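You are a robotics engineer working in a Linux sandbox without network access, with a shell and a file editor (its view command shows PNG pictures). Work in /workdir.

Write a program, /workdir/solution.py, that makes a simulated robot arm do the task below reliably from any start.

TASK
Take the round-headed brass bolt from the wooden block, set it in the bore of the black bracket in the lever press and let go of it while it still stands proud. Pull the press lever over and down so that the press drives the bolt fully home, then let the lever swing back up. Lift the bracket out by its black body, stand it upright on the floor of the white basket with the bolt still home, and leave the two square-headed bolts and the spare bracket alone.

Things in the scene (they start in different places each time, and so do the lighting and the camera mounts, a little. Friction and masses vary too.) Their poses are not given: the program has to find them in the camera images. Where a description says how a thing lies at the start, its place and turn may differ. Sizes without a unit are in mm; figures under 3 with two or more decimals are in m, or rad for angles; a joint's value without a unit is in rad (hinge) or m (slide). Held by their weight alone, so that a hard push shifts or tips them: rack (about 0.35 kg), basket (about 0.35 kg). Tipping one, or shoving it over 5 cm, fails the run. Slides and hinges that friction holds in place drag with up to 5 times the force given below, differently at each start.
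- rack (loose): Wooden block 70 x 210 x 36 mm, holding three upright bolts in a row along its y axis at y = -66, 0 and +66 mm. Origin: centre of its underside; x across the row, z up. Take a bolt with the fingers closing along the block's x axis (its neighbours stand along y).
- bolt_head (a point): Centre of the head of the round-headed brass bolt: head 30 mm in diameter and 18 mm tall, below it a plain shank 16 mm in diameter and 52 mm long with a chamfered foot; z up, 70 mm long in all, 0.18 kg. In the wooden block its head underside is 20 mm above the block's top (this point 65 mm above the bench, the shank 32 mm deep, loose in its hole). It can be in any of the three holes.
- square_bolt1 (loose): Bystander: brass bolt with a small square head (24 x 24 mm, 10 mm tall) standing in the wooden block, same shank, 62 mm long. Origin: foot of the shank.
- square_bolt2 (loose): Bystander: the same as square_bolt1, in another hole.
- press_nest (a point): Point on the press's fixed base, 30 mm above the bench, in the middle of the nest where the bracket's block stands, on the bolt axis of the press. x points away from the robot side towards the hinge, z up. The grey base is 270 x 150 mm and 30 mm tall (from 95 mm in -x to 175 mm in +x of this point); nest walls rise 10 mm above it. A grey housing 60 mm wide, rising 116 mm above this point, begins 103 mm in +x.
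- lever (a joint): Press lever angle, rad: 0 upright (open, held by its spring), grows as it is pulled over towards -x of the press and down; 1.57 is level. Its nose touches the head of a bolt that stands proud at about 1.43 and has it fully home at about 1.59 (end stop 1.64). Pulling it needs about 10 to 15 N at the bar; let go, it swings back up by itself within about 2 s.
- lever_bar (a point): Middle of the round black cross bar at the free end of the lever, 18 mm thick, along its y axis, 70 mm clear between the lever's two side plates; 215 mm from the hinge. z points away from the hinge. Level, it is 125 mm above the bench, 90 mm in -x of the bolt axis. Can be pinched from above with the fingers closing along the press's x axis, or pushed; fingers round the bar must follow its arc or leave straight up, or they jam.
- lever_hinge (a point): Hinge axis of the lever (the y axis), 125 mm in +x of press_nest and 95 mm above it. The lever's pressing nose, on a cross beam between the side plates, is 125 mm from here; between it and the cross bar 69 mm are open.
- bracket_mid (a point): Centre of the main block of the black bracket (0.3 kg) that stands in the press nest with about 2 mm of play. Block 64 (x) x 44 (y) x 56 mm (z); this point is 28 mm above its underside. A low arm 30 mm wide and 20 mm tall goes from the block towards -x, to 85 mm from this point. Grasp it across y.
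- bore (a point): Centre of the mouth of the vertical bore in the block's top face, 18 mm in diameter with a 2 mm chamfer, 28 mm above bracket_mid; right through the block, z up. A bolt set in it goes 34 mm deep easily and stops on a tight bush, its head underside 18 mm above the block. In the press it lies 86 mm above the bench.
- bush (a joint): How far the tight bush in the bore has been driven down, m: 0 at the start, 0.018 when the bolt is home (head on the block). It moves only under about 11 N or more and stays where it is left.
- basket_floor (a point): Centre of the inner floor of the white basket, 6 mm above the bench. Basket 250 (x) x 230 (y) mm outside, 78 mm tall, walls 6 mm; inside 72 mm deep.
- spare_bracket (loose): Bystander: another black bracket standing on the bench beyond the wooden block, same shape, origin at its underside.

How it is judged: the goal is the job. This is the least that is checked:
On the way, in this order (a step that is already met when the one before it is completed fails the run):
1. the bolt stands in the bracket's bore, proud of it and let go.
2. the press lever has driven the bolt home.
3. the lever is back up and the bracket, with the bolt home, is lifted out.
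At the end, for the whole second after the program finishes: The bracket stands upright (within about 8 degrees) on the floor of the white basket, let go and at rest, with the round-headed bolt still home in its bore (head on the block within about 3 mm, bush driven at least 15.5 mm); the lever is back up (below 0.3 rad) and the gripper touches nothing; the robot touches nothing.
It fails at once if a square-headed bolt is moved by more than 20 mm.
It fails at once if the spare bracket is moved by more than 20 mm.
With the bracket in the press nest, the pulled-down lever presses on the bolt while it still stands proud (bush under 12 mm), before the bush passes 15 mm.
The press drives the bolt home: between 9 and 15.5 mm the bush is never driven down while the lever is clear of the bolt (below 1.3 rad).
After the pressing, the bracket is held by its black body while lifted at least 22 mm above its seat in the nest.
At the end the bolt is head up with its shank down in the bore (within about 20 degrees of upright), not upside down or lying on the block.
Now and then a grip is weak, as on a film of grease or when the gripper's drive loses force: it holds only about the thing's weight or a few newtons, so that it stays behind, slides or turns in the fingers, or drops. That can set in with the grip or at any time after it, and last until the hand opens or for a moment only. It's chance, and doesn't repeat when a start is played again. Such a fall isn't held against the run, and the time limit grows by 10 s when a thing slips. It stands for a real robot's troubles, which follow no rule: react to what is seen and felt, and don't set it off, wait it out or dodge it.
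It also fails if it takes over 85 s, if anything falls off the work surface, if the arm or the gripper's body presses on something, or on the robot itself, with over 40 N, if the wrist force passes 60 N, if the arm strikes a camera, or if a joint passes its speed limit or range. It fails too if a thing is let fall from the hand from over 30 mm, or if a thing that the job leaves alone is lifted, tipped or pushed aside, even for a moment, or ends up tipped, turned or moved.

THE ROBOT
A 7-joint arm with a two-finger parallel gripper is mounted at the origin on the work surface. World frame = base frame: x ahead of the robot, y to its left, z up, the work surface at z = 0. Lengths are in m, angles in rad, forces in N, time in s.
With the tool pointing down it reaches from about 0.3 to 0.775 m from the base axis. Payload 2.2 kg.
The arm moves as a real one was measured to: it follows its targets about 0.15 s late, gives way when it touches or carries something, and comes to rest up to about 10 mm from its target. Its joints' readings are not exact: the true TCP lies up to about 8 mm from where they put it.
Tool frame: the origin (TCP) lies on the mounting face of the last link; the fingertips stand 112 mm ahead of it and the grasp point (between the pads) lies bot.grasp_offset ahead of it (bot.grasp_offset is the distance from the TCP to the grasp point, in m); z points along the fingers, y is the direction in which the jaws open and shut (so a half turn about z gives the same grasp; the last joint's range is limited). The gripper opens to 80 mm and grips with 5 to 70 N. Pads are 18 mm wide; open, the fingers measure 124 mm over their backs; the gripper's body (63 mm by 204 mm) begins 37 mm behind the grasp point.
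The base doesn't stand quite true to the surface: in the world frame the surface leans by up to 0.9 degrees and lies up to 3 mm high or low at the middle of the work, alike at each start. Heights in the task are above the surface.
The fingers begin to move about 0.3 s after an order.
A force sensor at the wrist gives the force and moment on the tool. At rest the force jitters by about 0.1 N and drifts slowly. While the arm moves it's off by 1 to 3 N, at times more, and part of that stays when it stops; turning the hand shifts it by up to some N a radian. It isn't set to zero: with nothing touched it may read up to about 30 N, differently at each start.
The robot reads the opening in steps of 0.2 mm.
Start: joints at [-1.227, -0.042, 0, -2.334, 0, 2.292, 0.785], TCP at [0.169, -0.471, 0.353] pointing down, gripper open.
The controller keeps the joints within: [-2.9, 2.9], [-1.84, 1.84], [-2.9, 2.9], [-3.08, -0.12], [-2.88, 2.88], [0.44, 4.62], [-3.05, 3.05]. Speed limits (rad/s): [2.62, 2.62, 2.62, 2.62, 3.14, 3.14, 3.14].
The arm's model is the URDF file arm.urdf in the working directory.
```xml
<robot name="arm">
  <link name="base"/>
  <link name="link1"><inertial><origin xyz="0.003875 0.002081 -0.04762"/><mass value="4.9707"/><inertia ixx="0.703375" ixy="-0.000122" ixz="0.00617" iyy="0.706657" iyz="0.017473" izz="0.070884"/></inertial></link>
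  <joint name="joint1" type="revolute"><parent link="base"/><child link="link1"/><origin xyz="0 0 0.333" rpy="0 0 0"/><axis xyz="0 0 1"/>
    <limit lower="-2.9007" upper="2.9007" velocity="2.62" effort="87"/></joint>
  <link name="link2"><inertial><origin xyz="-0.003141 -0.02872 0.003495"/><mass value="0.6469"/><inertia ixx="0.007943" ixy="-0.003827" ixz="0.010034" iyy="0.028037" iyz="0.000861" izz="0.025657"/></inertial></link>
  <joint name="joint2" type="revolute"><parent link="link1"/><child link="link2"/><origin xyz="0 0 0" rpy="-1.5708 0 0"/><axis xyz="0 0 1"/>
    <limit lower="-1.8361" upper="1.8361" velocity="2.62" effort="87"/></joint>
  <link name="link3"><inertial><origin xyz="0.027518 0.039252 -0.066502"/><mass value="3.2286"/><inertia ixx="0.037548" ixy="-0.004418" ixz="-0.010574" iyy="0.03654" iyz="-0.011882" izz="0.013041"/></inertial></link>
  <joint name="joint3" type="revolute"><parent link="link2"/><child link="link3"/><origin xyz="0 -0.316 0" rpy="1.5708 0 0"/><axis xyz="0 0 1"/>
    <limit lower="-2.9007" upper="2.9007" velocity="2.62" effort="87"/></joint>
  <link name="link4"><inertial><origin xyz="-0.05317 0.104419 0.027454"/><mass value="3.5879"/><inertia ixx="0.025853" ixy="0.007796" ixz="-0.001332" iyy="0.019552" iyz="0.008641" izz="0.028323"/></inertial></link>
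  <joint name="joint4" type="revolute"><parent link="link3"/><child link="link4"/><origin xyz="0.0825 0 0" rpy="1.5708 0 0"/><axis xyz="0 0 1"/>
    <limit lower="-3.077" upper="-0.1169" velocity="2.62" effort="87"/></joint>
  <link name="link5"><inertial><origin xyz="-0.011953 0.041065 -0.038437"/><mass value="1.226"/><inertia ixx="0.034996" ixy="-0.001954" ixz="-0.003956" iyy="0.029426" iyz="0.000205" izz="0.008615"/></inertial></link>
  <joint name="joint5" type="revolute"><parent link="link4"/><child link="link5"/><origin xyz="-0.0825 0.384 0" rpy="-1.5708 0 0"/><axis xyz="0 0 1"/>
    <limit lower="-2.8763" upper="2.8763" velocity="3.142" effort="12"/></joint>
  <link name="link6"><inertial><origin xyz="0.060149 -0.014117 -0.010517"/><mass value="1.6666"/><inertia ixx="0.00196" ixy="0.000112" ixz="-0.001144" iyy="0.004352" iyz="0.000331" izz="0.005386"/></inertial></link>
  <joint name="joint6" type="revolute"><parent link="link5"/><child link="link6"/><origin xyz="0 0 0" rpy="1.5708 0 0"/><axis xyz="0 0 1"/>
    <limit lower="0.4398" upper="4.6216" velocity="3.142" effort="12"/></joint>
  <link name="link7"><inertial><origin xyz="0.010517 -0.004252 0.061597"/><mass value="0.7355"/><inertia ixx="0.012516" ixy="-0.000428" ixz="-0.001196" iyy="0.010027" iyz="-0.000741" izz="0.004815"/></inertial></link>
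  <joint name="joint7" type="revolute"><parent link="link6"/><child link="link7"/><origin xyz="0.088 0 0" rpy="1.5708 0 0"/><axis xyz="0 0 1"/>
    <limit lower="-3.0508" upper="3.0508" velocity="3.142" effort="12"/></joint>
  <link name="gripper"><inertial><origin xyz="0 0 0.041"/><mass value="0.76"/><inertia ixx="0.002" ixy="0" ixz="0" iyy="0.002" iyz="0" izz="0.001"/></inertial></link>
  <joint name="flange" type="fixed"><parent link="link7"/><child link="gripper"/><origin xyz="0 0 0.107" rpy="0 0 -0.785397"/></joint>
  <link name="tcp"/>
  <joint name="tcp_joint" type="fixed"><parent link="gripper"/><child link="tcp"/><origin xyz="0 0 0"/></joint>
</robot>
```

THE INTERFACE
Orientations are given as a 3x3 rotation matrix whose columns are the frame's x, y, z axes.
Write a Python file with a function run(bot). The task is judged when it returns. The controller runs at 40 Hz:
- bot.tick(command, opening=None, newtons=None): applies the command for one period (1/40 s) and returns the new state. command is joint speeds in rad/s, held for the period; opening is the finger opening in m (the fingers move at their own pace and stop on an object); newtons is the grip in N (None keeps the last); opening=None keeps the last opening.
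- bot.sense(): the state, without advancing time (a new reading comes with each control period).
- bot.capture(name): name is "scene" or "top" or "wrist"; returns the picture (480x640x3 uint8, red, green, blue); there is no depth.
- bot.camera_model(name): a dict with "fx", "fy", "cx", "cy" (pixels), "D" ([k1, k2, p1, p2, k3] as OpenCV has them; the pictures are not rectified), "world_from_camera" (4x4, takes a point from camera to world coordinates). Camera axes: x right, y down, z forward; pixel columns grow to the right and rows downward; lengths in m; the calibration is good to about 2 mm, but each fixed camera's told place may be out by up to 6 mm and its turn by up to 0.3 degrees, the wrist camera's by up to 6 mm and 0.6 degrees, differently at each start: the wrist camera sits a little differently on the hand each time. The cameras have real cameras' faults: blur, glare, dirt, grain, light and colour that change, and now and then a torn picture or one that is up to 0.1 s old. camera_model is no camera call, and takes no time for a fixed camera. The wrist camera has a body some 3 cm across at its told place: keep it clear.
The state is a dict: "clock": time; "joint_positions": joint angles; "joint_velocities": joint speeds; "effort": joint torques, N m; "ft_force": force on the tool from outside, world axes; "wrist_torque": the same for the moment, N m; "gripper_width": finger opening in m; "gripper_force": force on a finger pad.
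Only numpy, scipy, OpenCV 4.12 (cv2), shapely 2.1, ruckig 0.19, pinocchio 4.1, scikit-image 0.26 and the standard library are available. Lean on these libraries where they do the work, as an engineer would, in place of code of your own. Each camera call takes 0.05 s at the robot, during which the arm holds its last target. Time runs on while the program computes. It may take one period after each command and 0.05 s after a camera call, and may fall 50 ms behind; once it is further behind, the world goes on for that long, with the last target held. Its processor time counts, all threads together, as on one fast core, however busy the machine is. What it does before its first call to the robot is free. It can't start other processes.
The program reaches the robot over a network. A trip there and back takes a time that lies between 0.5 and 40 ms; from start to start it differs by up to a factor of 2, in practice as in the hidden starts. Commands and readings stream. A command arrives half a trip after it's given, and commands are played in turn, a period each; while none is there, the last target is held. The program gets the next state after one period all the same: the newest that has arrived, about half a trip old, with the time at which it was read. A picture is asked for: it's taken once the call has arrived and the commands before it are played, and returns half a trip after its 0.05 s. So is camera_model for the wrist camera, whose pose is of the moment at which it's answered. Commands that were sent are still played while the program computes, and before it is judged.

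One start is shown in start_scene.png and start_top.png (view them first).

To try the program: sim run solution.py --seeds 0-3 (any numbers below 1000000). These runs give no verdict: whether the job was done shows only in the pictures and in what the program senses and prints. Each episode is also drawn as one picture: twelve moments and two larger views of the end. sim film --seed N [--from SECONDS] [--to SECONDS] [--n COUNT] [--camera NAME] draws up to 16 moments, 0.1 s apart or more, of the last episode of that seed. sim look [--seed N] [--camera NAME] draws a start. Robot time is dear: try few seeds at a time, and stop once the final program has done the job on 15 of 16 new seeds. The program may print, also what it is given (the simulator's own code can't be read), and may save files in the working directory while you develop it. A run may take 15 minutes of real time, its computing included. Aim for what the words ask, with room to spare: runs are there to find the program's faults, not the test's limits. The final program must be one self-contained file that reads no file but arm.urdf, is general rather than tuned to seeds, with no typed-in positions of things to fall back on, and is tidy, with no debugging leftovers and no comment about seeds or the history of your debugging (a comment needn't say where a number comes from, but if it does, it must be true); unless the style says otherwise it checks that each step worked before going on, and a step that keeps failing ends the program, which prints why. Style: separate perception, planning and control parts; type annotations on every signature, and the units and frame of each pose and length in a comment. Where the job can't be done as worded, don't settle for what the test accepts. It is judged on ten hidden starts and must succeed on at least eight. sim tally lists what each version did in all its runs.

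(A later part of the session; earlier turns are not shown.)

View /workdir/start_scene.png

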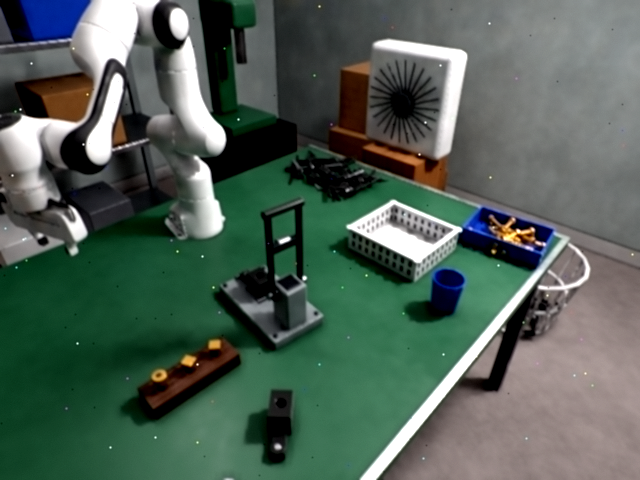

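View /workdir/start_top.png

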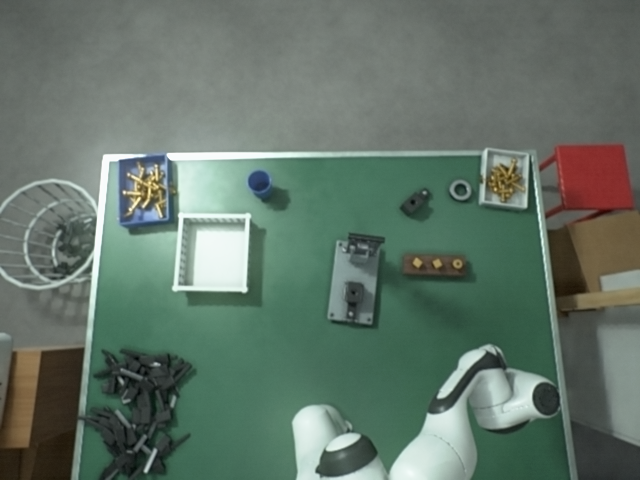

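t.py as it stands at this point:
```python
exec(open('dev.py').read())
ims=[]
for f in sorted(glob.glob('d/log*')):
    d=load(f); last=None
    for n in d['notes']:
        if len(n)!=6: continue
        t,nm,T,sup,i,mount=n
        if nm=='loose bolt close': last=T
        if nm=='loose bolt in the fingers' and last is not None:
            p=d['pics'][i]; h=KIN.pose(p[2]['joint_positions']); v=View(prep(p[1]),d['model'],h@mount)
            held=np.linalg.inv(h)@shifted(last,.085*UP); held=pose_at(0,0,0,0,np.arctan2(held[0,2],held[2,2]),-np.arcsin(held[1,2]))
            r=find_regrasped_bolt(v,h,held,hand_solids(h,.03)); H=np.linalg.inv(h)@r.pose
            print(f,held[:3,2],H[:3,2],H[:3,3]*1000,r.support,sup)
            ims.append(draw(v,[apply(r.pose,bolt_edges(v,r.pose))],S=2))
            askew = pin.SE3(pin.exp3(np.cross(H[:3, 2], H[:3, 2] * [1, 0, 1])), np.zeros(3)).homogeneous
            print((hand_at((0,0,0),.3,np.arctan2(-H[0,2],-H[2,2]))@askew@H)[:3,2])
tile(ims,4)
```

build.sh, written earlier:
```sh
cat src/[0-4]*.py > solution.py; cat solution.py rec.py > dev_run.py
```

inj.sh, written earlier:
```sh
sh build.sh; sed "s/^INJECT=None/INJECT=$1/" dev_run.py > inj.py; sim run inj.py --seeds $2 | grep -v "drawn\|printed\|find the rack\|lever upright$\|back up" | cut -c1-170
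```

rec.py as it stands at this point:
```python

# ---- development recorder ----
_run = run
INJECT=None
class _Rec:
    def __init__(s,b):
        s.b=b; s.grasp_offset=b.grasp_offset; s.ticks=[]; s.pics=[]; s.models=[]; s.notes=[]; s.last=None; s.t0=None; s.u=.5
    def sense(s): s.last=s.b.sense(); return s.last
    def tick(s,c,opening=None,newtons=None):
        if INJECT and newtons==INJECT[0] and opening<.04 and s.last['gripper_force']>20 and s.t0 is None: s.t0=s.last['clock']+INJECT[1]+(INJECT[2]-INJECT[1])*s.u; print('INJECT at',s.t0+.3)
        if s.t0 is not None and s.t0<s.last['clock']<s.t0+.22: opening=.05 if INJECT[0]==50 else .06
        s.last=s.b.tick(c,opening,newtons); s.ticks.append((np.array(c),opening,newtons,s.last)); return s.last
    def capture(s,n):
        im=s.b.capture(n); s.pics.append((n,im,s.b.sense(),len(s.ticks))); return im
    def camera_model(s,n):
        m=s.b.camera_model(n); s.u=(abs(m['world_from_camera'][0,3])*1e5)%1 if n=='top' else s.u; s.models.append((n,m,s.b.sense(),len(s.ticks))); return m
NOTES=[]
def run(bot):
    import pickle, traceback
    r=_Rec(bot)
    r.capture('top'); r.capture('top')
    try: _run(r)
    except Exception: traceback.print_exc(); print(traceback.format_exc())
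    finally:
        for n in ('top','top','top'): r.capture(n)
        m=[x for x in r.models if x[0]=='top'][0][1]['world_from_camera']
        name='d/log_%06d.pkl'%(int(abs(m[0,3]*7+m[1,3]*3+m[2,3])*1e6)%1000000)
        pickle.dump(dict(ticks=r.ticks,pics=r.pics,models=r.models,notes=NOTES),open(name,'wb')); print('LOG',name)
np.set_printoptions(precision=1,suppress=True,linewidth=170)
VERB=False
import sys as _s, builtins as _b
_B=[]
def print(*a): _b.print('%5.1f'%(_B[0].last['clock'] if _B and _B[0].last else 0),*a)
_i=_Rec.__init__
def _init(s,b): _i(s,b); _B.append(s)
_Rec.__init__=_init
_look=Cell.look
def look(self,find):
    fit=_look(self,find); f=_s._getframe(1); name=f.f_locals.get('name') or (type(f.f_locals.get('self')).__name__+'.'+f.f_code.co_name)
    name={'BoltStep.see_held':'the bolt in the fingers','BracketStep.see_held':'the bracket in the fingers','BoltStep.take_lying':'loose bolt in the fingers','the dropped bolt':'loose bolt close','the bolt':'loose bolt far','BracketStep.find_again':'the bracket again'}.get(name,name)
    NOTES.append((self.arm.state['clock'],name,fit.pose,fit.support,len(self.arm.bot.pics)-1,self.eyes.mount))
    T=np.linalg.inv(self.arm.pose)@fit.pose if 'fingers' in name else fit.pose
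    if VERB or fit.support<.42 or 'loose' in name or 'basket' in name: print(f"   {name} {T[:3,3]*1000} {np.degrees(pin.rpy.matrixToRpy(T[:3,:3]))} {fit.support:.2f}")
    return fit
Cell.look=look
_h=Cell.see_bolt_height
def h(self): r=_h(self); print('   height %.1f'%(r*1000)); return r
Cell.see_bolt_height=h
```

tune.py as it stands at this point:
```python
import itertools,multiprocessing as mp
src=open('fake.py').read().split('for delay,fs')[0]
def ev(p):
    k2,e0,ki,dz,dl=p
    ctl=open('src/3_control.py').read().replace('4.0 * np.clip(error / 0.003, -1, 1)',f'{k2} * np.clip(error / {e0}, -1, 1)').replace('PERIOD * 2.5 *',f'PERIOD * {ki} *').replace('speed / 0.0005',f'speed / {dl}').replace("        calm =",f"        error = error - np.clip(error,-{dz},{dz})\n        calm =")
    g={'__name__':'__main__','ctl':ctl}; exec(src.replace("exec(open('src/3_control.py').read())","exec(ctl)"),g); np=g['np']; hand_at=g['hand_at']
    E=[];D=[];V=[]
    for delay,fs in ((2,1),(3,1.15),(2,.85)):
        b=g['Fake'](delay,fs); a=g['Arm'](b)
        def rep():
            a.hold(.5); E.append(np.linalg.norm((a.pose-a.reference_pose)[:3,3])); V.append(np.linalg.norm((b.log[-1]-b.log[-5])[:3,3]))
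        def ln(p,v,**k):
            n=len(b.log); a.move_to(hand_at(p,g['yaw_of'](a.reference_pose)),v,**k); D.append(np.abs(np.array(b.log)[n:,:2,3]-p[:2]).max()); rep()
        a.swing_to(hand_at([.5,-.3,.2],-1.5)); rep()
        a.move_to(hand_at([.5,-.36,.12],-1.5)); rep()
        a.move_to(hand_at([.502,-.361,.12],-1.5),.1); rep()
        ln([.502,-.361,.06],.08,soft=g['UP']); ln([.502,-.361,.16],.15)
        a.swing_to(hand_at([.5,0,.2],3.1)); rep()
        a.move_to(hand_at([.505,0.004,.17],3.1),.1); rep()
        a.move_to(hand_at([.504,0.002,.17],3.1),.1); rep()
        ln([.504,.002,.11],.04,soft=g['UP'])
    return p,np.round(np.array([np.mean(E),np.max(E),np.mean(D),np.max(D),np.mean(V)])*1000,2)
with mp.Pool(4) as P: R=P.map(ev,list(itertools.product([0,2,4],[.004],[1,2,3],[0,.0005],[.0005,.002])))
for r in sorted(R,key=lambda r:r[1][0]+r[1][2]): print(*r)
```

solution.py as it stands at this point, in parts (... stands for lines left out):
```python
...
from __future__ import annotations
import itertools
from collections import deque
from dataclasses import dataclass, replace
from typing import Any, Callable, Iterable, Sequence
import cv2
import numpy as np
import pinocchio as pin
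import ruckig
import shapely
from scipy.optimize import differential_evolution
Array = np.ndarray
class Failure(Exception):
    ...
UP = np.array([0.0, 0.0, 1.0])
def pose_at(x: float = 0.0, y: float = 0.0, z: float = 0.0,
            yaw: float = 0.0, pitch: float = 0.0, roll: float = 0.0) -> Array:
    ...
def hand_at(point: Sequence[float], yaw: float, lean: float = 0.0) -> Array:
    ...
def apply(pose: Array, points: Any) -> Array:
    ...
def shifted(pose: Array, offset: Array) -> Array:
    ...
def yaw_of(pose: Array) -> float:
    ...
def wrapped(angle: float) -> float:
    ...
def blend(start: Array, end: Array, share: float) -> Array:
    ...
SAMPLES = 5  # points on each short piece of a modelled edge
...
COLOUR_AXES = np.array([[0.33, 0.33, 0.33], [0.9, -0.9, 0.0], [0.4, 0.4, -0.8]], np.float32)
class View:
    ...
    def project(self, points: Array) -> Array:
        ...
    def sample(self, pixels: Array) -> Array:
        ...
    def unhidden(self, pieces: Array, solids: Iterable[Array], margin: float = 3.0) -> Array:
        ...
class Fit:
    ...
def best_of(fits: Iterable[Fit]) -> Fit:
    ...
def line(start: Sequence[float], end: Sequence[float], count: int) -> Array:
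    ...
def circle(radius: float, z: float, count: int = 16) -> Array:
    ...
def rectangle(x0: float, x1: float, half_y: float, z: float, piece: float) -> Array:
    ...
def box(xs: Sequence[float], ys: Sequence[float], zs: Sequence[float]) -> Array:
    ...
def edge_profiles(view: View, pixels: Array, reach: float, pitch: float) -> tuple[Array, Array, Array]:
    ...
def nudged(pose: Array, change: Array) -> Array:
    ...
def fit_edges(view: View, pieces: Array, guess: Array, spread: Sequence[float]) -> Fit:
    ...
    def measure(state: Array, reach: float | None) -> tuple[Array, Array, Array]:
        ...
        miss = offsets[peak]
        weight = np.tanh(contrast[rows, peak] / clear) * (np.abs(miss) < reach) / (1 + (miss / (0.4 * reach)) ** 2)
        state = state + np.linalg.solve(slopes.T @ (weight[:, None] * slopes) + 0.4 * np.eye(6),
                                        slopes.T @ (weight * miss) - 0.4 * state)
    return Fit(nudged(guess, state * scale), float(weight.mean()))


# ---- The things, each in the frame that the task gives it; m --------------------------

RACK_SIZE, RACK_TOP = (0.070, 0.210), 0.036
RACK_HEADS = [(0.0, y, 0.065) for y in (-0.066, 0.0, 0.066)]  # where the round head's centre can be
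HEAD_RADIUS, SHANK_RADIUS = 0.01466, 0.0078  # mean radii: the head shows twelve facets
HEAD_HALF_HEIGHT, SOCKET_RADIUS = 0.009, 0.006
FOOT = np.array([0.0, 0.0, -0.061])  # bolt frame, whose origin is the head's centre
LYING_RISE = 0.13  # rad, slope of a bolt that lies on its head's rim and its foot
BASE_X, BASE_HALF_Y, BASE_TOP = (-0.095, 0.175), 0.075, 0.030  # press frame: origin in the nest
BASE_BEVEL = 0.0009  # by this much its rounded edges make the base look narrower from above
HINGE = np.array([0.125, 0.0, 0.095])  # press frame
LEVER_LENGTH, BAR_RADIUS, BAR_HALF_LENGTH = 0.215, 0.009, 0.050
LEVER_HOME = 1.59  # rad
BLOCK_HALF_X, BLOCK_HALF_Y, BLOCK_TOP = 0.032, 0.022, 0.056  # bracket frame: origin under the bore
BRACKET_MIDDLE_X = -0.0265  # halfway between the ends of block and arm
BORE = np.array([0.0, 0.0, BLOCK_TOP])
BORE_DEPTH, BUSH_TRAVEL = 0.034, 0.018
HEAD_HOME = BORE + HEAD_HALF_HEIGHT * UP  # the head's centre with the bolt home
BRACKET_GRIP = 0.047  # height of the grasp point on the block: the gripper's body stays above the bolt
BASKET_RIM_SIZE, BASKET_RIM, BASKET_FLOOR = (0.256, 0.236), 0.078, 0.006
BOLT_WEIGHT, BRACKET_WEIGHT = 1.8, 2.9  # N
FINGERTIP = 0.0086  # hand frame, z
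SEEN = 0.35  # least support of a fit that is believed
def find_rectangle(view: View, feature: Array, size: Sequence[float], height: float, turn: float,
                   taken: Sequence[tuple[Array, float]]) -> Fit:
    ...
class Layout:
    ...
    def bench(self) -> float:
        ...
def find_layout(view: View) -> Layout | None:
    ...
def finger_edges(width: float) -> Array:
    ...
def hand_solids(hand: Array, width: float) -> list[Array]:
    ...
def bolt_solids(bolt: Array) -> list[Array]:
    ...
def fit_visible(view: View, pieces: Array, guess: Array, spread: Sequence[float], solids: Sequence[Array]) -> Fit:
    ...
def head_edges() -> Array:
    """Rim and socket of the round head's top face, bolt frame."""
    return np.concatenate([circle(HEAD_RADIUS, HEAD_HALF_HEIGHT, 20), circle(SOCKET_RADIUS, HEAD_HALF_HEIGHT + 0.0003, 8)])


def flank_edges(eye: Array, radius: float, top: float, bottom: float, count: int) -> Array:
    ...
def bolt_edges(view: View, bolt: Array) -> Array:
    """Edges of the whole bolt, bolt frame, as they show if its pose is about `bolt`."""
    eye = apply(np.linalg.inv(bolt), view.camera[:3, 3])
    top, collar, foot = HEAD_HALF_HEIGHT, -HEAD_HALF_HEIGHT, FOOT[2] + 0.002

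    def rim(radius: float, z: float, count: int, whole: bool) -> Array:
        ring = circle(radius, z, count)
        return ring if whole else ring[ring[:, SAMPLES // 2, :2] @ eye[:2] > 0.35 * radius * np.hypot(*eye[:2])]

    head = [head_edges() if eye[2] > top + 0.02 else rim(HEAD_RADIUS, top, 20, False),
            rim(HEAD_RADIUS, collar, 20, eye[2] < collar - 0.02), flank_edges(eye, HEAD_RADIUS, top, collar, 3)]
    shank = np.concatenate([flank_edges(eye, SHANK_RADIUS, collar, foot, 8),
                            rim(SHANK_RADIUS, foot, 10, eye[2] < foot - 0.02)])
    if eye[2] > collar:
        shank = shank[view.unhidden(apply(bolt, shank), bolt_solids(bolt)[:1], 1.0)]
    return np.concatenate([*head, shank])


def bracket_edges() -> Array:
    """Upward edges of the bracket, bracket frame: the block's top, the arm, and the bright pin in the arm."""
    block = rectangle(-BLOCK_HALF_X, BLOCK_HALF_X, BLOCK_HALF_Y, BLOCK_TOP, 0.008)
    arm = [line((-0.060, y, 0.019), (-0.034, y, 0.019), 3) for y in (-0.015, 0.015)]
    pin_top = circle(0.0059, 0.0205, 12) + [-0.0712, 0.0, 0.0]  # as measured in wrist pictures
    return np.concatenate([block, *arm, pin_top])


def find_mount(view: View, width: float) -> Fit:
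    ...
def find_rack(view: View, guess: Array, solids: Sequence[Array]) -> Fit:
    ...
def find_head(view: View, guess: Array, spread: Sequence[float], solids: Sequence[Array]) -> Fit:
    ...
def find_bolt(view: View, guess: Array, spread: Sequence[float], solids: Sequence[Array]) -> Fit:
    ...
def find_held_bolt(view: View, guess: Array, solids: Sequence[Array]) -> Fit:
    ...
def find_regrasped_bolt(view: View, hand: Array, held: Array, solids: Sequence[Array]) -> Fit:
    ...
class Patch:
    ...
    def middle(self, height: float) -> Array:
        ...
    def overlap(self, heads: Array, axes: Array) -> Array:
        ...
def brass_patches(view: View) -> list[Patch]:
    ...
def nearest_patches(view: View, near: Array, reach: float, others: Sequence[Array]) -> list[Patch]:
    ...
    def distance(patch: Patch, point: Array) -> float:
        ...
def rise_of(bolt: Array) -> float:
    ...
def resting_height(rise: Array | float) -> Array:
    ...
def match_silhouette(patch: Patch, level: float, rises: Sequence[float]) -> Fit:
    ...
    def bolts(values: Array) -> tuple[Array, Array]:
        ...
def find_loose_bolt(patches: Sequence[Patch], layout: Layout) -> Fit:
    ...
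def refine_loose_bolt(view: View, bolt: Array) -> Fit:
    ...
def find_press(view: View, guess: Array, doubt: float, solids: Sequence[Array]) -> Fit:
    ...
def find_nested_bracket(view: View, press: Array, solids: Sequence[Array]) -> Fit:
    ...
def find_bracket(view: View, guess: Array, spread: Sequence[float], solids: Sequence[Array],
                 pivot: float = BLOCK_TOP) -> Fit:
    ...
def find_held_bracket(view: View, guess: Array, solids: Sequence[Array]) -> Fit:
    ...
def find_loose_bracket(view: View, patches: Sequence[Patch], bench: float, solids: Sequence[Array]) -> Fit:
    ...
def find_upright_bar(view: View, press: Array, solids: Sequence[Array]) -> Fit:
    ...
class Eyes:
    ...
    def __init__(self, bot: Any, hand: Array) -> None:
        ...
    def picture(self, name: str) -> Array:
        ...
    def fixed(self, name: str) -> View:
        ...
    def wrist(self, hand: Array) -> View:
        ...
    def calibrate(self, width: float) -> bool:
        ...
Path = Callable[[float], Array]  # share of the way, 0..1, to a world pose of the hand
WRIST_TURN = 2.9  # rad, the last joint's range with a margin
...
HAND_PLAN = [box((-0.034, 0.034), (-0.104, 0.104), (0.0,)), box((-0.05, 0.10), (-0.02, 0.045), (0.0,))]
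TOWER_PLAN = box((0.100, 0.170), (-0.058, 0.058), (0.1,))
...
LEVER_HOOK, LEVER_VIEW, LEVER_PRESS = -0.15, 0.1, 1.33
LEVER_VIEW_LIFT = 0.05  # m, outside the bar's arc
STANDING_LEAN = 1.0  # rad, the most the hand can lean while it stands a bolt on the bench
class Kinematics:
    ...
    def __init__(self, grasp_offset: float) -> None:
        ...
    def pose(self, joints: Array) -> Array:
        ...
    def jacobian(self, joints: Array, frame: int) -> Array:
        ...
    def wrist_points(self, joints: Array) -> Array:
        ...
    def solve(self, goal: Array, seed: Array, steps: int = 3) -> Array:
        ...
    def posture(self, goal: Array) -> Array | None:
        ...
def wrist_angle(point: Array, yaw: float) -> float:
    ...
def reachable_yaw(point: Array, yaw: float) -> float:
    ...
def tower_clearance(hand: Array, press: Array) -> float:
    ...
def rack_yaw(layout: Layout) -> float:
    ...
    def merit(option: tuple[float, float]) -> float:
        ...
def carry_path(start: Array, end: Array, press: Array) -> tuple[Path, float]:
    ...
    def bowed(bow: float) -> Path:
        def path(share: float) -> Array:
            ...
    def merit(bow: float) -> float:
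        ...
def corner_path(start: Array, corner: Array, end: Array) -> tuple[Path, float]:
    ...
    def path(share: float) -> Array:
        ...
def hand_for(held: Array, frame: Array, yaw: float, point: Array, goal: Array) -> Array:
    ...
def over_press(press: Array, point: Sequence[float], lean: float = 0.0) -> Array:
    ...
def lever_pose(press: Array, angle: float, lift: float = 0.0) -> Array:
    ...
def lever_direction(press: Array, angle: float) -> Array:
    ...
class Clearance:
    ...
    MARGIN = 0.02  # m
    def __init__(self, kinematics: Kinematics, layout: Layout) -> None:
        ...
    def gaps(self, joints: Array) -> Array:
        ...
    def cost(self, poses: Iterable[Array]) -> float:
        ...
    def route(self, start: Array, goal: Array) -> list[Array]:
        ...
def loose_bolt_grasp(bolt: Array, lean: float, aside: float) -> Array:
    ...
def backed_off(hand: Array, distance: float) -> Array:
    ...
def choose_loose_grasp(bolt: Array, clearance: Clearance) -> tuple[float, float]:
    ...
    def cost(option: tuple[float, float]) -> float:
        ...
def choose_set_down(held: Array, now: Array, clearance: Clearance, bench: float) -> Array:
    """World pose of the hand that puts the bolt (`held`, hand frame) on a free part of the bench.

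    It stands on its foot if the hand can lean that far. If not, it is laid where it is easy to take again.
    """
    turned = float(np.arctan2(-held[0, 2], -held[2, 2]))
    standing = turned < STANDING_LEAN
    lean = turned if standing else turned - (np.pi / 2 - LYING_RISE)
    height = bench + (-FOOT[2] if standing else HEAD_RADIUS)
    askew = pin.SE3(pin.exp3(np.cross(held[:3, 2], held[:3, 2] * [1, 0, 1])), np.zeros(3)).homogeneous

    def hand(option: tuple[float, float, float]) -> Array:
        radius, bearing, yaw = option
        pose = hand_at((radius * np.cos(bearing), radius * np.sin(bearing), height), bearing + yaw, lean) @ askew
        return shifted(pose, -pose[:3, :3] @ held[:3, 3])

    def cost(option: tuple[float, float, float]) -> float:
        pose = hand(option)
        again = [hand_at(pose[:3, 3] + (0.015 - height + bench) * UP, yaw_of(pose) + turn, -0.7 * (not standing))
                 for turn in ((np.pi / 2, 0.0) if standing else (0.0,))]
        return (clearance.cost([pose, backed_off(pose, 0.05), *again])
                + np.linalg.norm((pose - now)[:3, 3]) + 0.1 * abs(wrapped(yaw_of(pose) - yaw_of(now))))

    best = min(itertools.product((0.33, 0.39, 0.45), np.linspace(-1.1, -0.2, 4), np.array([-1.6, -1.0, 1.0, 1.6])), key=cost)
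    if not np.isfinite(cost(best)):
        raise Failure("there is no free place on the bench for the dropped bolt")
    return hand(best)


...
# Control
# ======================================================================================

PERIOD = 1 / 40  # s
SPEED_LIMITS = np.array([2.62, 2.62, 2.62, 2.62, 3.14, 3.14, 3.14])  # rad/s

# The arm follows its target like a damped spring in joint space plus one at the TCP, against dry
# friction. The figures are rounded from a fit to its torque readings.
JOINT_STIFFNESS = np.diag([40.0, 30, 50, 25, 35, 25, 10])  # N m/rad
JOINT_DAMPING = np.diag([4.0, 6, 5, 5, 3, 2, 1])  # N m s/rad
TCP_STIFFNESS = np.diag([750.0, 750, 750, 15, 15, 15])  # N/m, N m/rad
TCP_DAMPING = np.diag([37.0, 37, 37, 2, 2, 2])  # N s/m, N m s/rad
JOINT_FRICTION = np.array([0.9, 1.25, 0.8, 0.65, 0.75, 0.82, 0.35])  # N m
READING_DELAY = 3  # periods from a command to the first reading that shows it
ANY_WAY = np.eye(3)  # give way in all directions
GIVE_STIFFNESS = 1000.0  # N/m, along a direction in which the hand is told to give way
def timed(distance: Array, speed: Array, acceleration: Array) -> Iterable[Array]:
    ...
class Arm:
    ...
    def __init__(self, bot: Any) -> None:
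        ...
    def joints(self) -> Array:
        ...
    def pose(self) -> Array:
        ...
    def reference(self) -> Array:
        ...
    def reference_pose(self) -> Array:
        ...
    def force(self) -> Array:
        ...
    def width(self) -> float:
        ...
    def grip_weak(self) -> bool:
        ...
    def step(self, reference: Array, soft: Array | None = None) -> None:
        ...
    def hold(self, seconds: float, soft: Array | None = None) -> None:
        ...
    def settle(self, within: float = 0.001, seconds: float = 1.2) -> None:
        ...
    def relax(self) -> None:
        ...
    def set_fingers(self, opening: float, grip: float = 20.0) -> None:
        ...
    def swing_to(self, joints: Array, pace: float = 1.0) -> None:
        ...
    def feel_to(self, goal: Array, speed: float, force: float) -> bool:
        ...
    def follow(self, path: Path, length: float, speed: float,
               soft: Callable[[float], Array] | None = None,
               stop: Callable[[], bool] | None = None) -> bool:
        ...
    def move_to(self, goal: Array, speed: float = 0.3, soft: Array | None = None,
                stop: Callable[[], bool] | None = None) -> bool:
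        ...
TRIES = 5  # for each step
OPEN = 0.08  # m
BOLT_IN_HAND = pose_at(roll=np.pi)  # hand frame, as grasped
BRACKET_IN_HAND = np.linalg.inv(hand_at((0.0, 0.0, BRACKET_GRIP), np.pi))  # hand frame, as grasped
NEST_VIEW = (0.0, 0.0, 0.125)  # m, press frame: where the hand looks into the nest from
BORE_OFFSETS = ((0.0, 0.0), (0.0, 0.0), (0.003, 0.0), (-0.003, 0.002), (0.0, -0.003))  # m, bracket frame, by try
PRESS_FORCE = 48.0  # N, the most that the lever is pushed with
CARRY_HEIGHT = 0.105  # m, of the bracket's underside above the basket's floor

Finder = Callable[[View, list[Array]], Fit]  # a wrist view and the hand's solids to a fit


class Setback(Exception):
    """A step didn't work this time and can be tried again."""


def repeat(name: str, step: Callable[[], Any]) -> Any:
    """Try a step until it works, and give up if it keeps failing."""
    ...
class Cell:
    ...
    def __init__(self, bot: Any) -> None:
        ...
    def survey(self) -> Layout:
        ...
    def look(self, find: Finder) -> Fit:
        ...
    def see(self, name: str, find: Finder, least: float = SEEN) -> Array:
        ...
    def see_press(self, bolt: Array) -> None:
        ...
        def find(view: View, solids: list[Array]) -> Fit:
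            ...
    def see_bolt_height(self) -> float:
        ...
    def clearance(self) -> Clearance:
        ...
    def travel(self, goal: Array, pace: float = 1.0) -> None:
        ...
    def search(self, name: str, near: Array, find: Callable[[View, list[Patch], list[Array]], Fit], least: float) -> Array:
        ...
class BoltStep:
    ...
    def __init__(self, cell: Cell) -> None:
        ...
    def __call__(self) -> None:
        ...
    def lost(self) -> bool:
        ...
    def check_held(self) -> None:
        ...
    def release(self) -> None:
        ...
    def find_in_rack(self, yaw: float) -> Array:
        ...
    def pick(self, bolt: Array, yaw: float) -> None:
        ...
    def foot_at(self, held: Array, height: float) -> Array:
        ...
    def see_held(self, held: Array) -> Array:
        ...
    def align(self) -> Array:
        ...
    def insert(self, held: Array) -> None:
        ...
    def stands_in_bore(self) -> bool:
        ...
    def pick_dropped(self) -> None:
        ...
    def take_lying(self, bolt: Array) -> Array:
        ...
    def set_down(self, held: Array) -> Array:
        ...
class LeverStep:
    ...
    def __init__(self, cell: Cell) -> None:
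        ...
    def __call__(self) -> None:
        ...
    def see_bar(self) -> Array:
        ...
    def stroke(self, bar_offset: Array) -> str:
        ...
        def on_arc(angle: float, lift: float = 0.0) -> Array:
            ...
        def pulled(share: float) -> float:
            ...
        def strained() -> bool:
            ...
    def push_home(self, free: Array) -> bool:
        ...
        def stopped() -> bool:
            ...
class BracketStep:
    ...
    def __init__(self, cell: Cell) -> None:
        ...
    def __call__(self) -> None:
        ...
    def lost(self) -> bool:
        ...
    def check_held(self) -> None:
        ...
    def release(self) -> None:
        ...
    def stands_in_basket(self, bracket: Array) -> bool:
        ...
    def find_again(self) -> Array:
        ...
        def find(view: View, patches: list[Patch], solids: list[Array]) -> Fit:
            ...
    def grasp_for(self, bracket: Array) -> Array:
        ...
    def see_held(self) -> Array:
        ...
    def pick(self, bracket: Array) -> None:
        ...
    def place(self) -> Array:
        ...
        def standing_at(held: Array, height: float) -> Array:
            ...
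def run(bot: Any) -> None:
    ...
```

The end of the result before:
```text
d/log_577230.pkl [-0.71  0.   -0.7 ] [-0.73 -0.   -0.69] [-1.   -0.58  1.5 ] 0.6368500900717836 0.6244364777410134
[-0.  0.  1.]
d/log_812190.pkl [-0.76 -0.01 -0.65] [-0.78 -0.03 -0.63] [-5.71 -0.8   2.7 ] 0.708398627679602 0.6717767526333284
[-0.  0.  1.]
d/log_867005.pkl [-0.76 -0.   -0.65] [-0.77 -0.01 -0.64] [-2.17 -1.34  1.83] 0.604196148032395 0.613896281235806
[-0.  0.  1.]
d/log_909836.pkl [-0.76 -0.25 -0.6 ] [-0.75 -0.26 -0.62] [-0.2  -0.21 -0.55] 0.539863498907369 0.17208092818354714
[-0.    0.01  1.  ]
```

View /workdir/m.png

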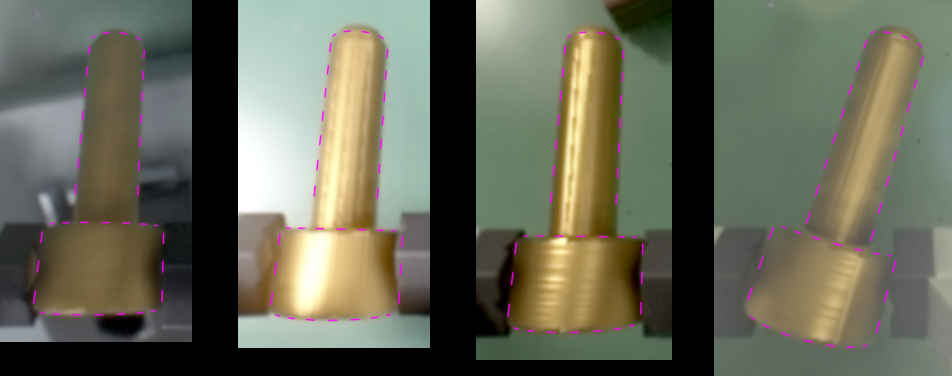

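```bash
cd /workdir && cat > t.py <<'E'
exec(open('dev.py').read())
d=load('622552'); tops=[p[1] for p in d['pics'] if p[0]=='top']; m=[x for x in d['models'] if x[0]=='top'][0][1]
L=find_layout(View(prep(tops[0]),m,m['world_from_camera'])); C=Clearance(KIN,L)
b=[n for n in d['notes'] if n[1]=='loose bolt far'][0][2]; print(b, L.bench)
for lean in (-.5,-.3,0,.3,.55,.7):
    for a in (0,-.25,.25):
        g=loose_bolt_grasp(b,lean,a); q=KIN.posture(g)
        print(lean,a,C.cost([g,backed_off(g,.025),backed_off(g,.05)]),q, None if q is None else C.gaps(q).min())
E
python t.py
```

```text
[[ 0.07 -0.36 -0.93  0.25]
 [-0.03 -0.93  0.36  0.02]
 [-1.    0.   -0.08  0.02]
 [ 0.    0.    0.    1.  ]] 0.0
-0.5 0 1.3506075190934501 [ 0.02  0.21  0.   -2.81  0.32  2.53  0.86] 0.007960983019904
-0.5 -0.25 1.2653657588779879 [-0.    0.2   0.   -2.83  0.52  2.55  0.9 ] 0.01663020320315342
-0.5 0.25 2.1521406028987986 [ 0.05  0.22  0.   -2.8   0.14  2.52  0.82] -0.0019236384126500201
-0.3 0 2.407736750084408 [ 0.1   0.16  0.   -2.93  0.4   2.79  0.86] 0.01834654177824046
-0.3 -0.25 2.511884922752855 [ 0.11  0.16  0.   -2.93  0.63  2.8   0.89] 0.018346541778240598
-0.3 0.25 2.3863306644109503 [ 0.09  0.16  0.   -2.93  0.17  2.79  0.82] 0.01581781045921677
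0 0 inf None None
0 -0.25 inf None None
0 0.25 inf None None
0.3 0 inf None None
0.3 -0.25 inf None None
0.3 0.25 inf None None
0.55 0 inf None None
0.55 -0.25 inf None None
0.55 0.25 inf None None
0.7 0 inf None None
0.7 -0.25 inf None None
0.7 0.25 inf None None
```

```bash
cd /workdir && sed -i 's/itertools.product((0.0, 0.3, 0.55, 0.7), (0.0, -0.25, 0.25))/itertools.product((-0.35, 0.0, 0.3, 0.55, 0.7), (0.0, -0.25, 0.25))/' src/2_plan.py && sh inj.sh "(50,1.0,3.0)" 25-26; sim tally | tail -2
```

```text
seed 25: ran (81.15 s, 2.08 s of it while the program computed)
  peaks (forces smoothed over 0.04 s; joint_speed as a share of its limit): {'wrist_N': 33.67, 'joint_speed': 0.68}
      5.1 INJECT at 8.313942939202988
      9.2 Setback: the bolt slipped out of the fingers
     11.0    the bolt in the bore [475.2  15.8 105. ] [-0.5  0.9  3. ] 0.23
     11.2    the bolt in the bore [474.2  16.1 106.3] [-0.4  0.8  3. ] 0.20
     11.4    the bolt in the bore [474.6  15.7 105.7] [-0.4  0.6  3. ] 0.21
     12.5    loose bolt far [278.1  38.8  25.2] [  0.   82.1 149. ] 0.89
     16.2    loose bolt close [277.   47.4  21.5] [ -0.   84.4 149.9] 0.97
     20.4    loose bolt in the fingers [-1.2 -0.7  1.7] [  0.  -75.7  -0. ] 0.58
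     31.5    loose bolt close [ 173.4 -345.4   27.4] [  0.   80.7 176.3] 0.95
     35.7    loose bolt in the fingers [-2.9 -0.9  5. ] [-179.2  -41.2  180. ] 0.53
     56.5    height 14.6
     56.5 Done: set the bolt in the bore
     69.0    height -2.0
     69.0 Done: press the bolt home
     79.6    the bracket in the basket [443.5 458.9   9.3] [ 0.4  0.  -7.1] 0.79
     79.6 Done: stand the bracket in the basket
     79.6 LOG d/log_622552.pkl
seed 26: ran (79.58 s, 2.23 s of it while the program computed)
  peaks (forces smoothed over 0.04 s; joint_speed as a share of its limit): {'wrist_N': 32.0, 'joint_speed': 0.66}
      5.2 INJECT at 7.810436554697063
      8.4    the bolt in the fingers [-0.3  1.2  1.3] [179.7   0.5  -0. ] 0.22
      8.4 Setback: the bolt slipped out of the fingers
      9.3    the bolt in the bore [585.   -7.5 102.5] [-0.4 -0.5  5. ] 0.22
      9.5    the bolt in the bore [585.6  -7.5 102.5] [-0.5 -0.7  5. ] 0.21
     10.0    the bolt in the bore [585.3  -7.9 102.2] [-0.1 -0.6  5. ] 0.22
     11.2    loose bolt far [ 559.9 -185.8   22.4] [-0.  81.6 86.6] 0.80
     15.3    loose bolt close [ 551.8 -167.6   17.7] [ 0.  82.9 87.5] 0.95
     19.5    loose bolt in the fingers [ 1.3 -0.5 -1.7] [-179.1  -64.9 -180. ] 0.35
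     30.9    loose bolt close [ 395.2 -211.7   18.3] [   0.    82.9 -151.2] 0.78
     35.2    loose bolt in the fingers [-2.4 -0.9 -0.5] [-178.8  -41.4  180. ] 0.52
     55.9    height 17.8
     55.9 Done: set the bolt in the bore
     67.7    height 0.6
     67.7 Done: press the bolt home
     70.7    the bracket in the fingers [ 2.  -0.4 46.1] [ 179.8    0.  -179.4] 0.41
     78.0    the bracket in the basket [549.9 365.3  10.4] [-0.7 -0.3  2.1] 0.69
     78.0 Done: stand the bracket in the basket
     78.0 LOG d/log_909836.pkl
2 run
version 14, inj.py: 2 runs, on seeds 25-26; peak wrist force 34 N, highest fall 48 mm, largest shift of a thing to be left alone 0 mm
The program as it stands hasn't run.
```

```bash
cd /workdir && sh build.sh && cat > lint.py <<'E'
import ast,re
s=open('solution.py').read(); t=ast.parse(s)
for n in ast.walk(t):
    if isinstance(n,ast.FunctionDef):
        if n.returns is None or any(a.annotation is None for a in n.args.args if a.arg!='self'): print('annot',n.name)
        if not ast.get_docstring(n) and n.col_offset<=4 and n.name!='__init__': print('doc',n.name)
        for a in n.args.args:
            if a.arg!='self' and not any(isinstance(x,ast.Name) and x.id==a.arg for x in ast.walk(n)): print('unused arg',n.name,a.arg)
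names=set()
for n in ast.walk(t):
    if isinstance(n,(ast.FunctionDef,ast.ClassDef)): names.add(n.name)
    if isinstance(n,ast.Name) and isinstance(n.ctx,ast.Store): names.add(n.id)
    if isinstance(n,ast.Attribute) and isinstance(n.ctx,ast.Store): names.add(n.attr)
    if isinstance(n,(ast.Import,ast.ImportFrom)): names|={a.asname or a.name for a in n.names}
for x in sorted(names):
    if len(re.findall(r'\b%s\b'%x,s))<2: print('unused',x)
for i,l in enumerate(s.split('\n'),1):
    if len(l)>120: print(i,len(l),l)
E
python lint.py
```

```text
doc measure
doc rim
doc distance
doc bolts
doc merit
doc bowed
doc merit
doc path
doc cost
doc hand
doc cost
unused annotations
unused max_acceleration
unused max_jerk
unused max_velocity
unused run
unused synchronization
unused target_position
347 123     return np.concatenate([circle(HEAD_RADIUS, HEAD_HALF_HEIGHT, 20), circle(SOCKET_RADIUS, HEAD_HALF_HEIGHT + 0.0003, 8)])
465 122             inside = (labels[rows, columns] == label) & (yellow[rows, columns] > 0.5 * np.median(yellow[labels == label]))
810 125             total += np.sum(np.maximum(1 - self.gaps(joints) / self.MARGIN, 0) ** 2) + np.sum(np.maximum(1 - slack / 0.3, 0))
873 125     best = min(itertools.product((0.33, 0.39, 0.45), np.linspace(-1.1, -0.2, 4), np.array([-1.6, -1.0, 1.0, 1.6])), key=cost)
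1164 123     def search(self, name: str, near: Array, find: Callable[[View, list[Patch], list[Array]], Fit], least: float) -> Array:
1235 121         bolt = self.cell.see("the round head", lambda view, solids: find_head(view, bolt, (0.007, 0.007, 0.004), solids))
1319 121         bolt = cell.search("the bolt", self.left_at, lambda view, patches, solids: find_loose_bolt(patches, layout), 0.0)
1326 124         yaw = min(bearing + np.array([np.pi, -2.4, -1.6, 1.6]), key=lambda yaw: clearance.cost([hand_at(bolt[:3, 3], yaw)]))
1328 128         self.pick(cell.see("the standing bolt", lambda view, solids: find_head(view, bolt, (0.015, 0.015, 0.008), solids)), yaw)
1499 131         return cell.see("the bracket", lambda view, solids: find_bracket(view, bracket, (0.01, 0.01, 0.01, 0.1, 0.1, 0.1), solids))
```

```bash
cd /workdir && python - <<'E'
def rep(p,pairs):
    s=open(p).read()
    for a,b in pairs:
        assert s.count(a)==1,a
        s=s.replace(a,b)
    open(p,'w').write(s)
rep('src/1b_things.py',[
("    return np.concatenate([circle(HEAD_RADIUS, HEAD_HALF_HEIGHT, 20), circle(SOCKET_RADIUS, HEAD_HALF_HEIGHT + 0.0003, 8)])",
 "    return np.concatenate([circle(HEAD_RADIUS, HEAD_HALF_HEIGHT, 20),\n                           circle(SOCKET_RADIUS, HEAD_HALF_HEIGHT + 0.0003, 8)])"),
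("            inside = (labels[rows, columns] == label) & (yellow[rows, columns] > 0.5 * np.median(yellow[labels == label]))",
 "            half_tint = 0.5 * np.median(yellow[labels == label])\n            inside = (labels[rows, columns] == label) & (yellow[rows, columns] > half_tint)"),
('''    """Edges of the whole bolt, bolt frame, as''','''    """Edges of the whole bolt, bolt frame, m, as'''),
('''round head's top face, bolt frame."""''','''round head's top face, bolt frame, m."""'''),
('''bracket, bracket frame: the block's top''','''bracket, bracket frame, m: the block's top'''),
("# ---- The things, each in the frame that the task gives it; m --------------------------\n",
 "# ---- The things. Sizes and points are in m, in the thing's own frame; poses that are found or\n# guessed are in the frame of the view, which is the world unless it says otherwise.\n"),
])
rep('src/2_plan.py',[
("            total += np.sum(np.maximum(1 - self.gaps(joints) / self.MARGIN, 0) ** 2) + np.sum(np.maximum(1 - slack / 0.3, 0))",
 "            total += np.sum(np.maximum(1 - self.gaps(joints) / self.MARGIN, 0) ** 2)\n            total += np.sum(np.maximum(1 - slack / 0.3, 0))"),
("    best = min(itertools.product((0.33, 0.39, 0.45), np.linspace(-1.1, -0.2, 4), np.array([-1.6, -1.0, 1.0, 1.6])), key=cost)",
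 "    # Distance (m) and bearing (rad) from the robot's base, and the hand's yaw from that bearing (rad).\n    options = itertools.product((0.33, 0.39, 0.45), np.linspace(-1.1, -0.2, 4), (-1.6, -1.0, 1.0, 1.6))\n    best = min(options, key=cost)"),
("    askew = pin.SE3(pin.exp3(np.cross(held[:3, 2], held[:3, 2] * [1, 0, 1])), np.zeros(3)).homogeneous\n",
 "    askew = np.eye(4)  # hand frame: makes up for a bolt that isn't square to the jaws\n    askew[:3, :3] = pin.exp3(np.cross(held[:3, 2], held[:3, 2] * [1, 0, 1]))\n"),
])
rep('src/3_control.py',[("The figures are rounded from a fit to its torque readings.","The figures are rounded from fits to its joint and torque readings.")])
rep('src/4_job.py',[
("Finder = Callable[[View, list[Array]], Fit]  # a wrist view and the hand's solids to a fit\n",
 "Finder = Callable[[View, list[Array]], Fit]  # a wrist view and the hand's solids to a fit\nPatchFinder = Callable[[View, list[Patch], list[Array]], Fit]  # the same, given the view's brass patches too\n"),
("find: Callable[[View, list[Patch], list[Array]], Fit], least","find: PatchFinder, least"),
('''        bolt = self.cell.see("the round head", lambda view, solids: find_head(view, bolt, (0.007, 0.007, 0.004), solids))''',
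 '''        bolt = self.cell.see("the round head", lambda view, solids: find_head(\n            view, bolt, (0.007, 0.007, 0.004), solids))'''),
('''        bolt = cell.search("the bolt", self.left_at, lambda view, patches, solids: find_loose_bolt(patches, layout), 0.0)''',
 '''        bolt = cell.search("the bolt", self.left_at,\n                           lambda view, patches, solids: find_loose_bolt(patches, layout), 0.0)'''),
('''np.array([np.pi, -2.4, -1.6, 1.6]), key=lambda yaw:''','''np.array([np.pi, -2.4, -1.6, 1.6]),\n                  key=lambda yaw:'''),
('''        self.pick(cell.see("the standing bolt", lambda view, solids: find_head(view, bolt, (0.015, 0.015, 0.008), solids)), yaw)''',
 '''        self.pick(cell.see("the standing bolt", lambda view, solids: find_head(\n            view, bolt, (0.015, 0.015, 0.008), solids)), yaw)'''),
('''lambda view, solids: find_bracket(view, bracket, (0.01, 0.01, 0.01, 0.1, 0.1, 0.1), solids))''',
 '''lambda view, solids: find_bracket(\n            view, bracket, (0.01, 0.01, 0.01, 0.1, 0.1, 0.1), solids))'''),
("# The job\n","# The job. Poses and points are in the world, in m, unless they are said to be in another frame.\n"),
])
E
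sed -i 's/^# The job\. Poses.*/# The job (poses and points: world frame, m, unless another frame is named)/' src/4_job.py
sh build.sh; python lint.py | grep -v "^doc"; python -c "import solution"; rm -rf __pycache__; md5sum solution.py; sim run solution.py --seeds 100-103
```

```text
unused annotations
unused max_acceleration
unused max_jerk
unused max_velocity
unused run
unused synchronization
unused target_position
84e394c6064a5dbec55e185720fd1737  solution.py
seed 100: ran (37.07 s, 0.52 s of it while the program computed)
  peaks (forces smoothed over 0.04 s; joint_speed as a share of its limit): {'wrist_N': 29.84, 'joint_speed': 0.61}
  printed:
    Done: find the rack, the press and the basket
    Done: set the bolt in the bore
    Done: find the lever upright
    Done: let the lever back up
    Done: press the bolt home
    Done: stand the bracket in the basket
seed 101: ran (37.1 s, 0.53 s of it while the program computed)
  peaks (forces smoothed over 0.04 s; joint_speed as a share of its limit): {'wrist_N': 33.69, 'joint_speed': 0.64}
  printed:
    Done: find the rack, the press and the basket
    Done: set the bolt in the bore
    Done: find the lever upright
    Done: let the lever back up
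    Done: press the bolt home
    Done: stand the bracket in the basket
seed 102: ran (42.79 s, 0.52 s of it while the program computed)
  peaks (forces smoothed over 0.04 s; joint_speed as a share of its limit): {'wrist_N': 33.43, 'joint_speed': 0.61}
  printed:
    Done: find the rack, the press and the basket
    Setback: the grip on the bolt was weak
    Done: set the bolt in the bore
    Done: find the lever upright
    Done: let the lever back up
    Done: press the bolt home
    Done: stand the bracket in the basket
seed 103: ran (37.72 s, 0.53 s of it while the program computed)
  peaks (forces smoothed over 0.04 s; joint_speed as a share of its limit): {'wrist_N': 32.25, 'joint_speed': 0.63}
  printed:
    Done: find the rack, the press and the basket
    Done: set the bolt in the bore
    Done: find the lever upright
    Done: let the lever back up
    Done: press the bolt home
    Done: stand the bracket in the basket
seed 100 drawn, picture: /workdir/pics/film_52_100.png
seed 101 drawn, picture: /workdir/pics/film_52_101.png
seed 102 drawn, picture: /workdir/pics/film_52_102.png
seed 103 drawn, picture: /workdir/pics/film_52_103.png
4 run
```

View /workdir/pics/film_52_100.png

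```bash
cd /workdir && sim tally | tail -2; python -c "
import cv2; print(cv2.imread('pics/film_52_100.png').shape)"; sim film --help
```

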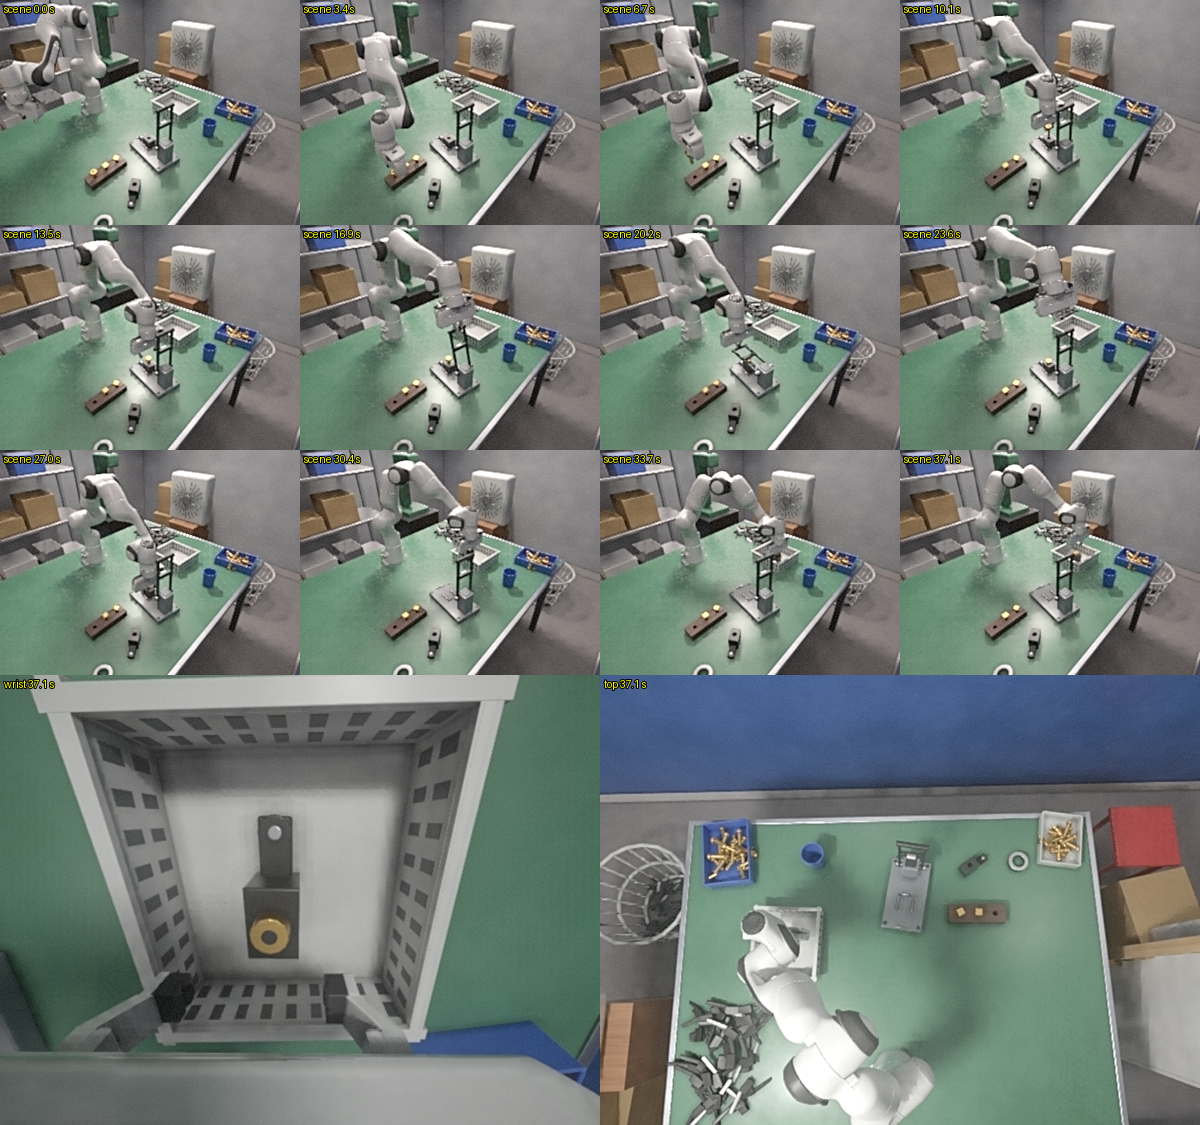

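```text
version 14, inj.py: 2 runs, on seeds 25-26; peak wrist force 34 N, highest fall 48 mm, largest shift of a thing to be left alone 0 mm
version 15, solution.py as it stands: 4 runs, on seeds 100-103; peak wrist force 34 N, highest fall 2 mm, largest shift of a thing to be left alone 0 mm
(1125, 1200, 3)
usage: sim film [-h] [--seed SEED] [--from START] [--to STOP] [--n N]
                [--camera CAMERA]

options:
  -h, --help       show this help message and exit
  --seed SEED
  --from START
  --to STOP
  --n N
  --camera CAMERA
```

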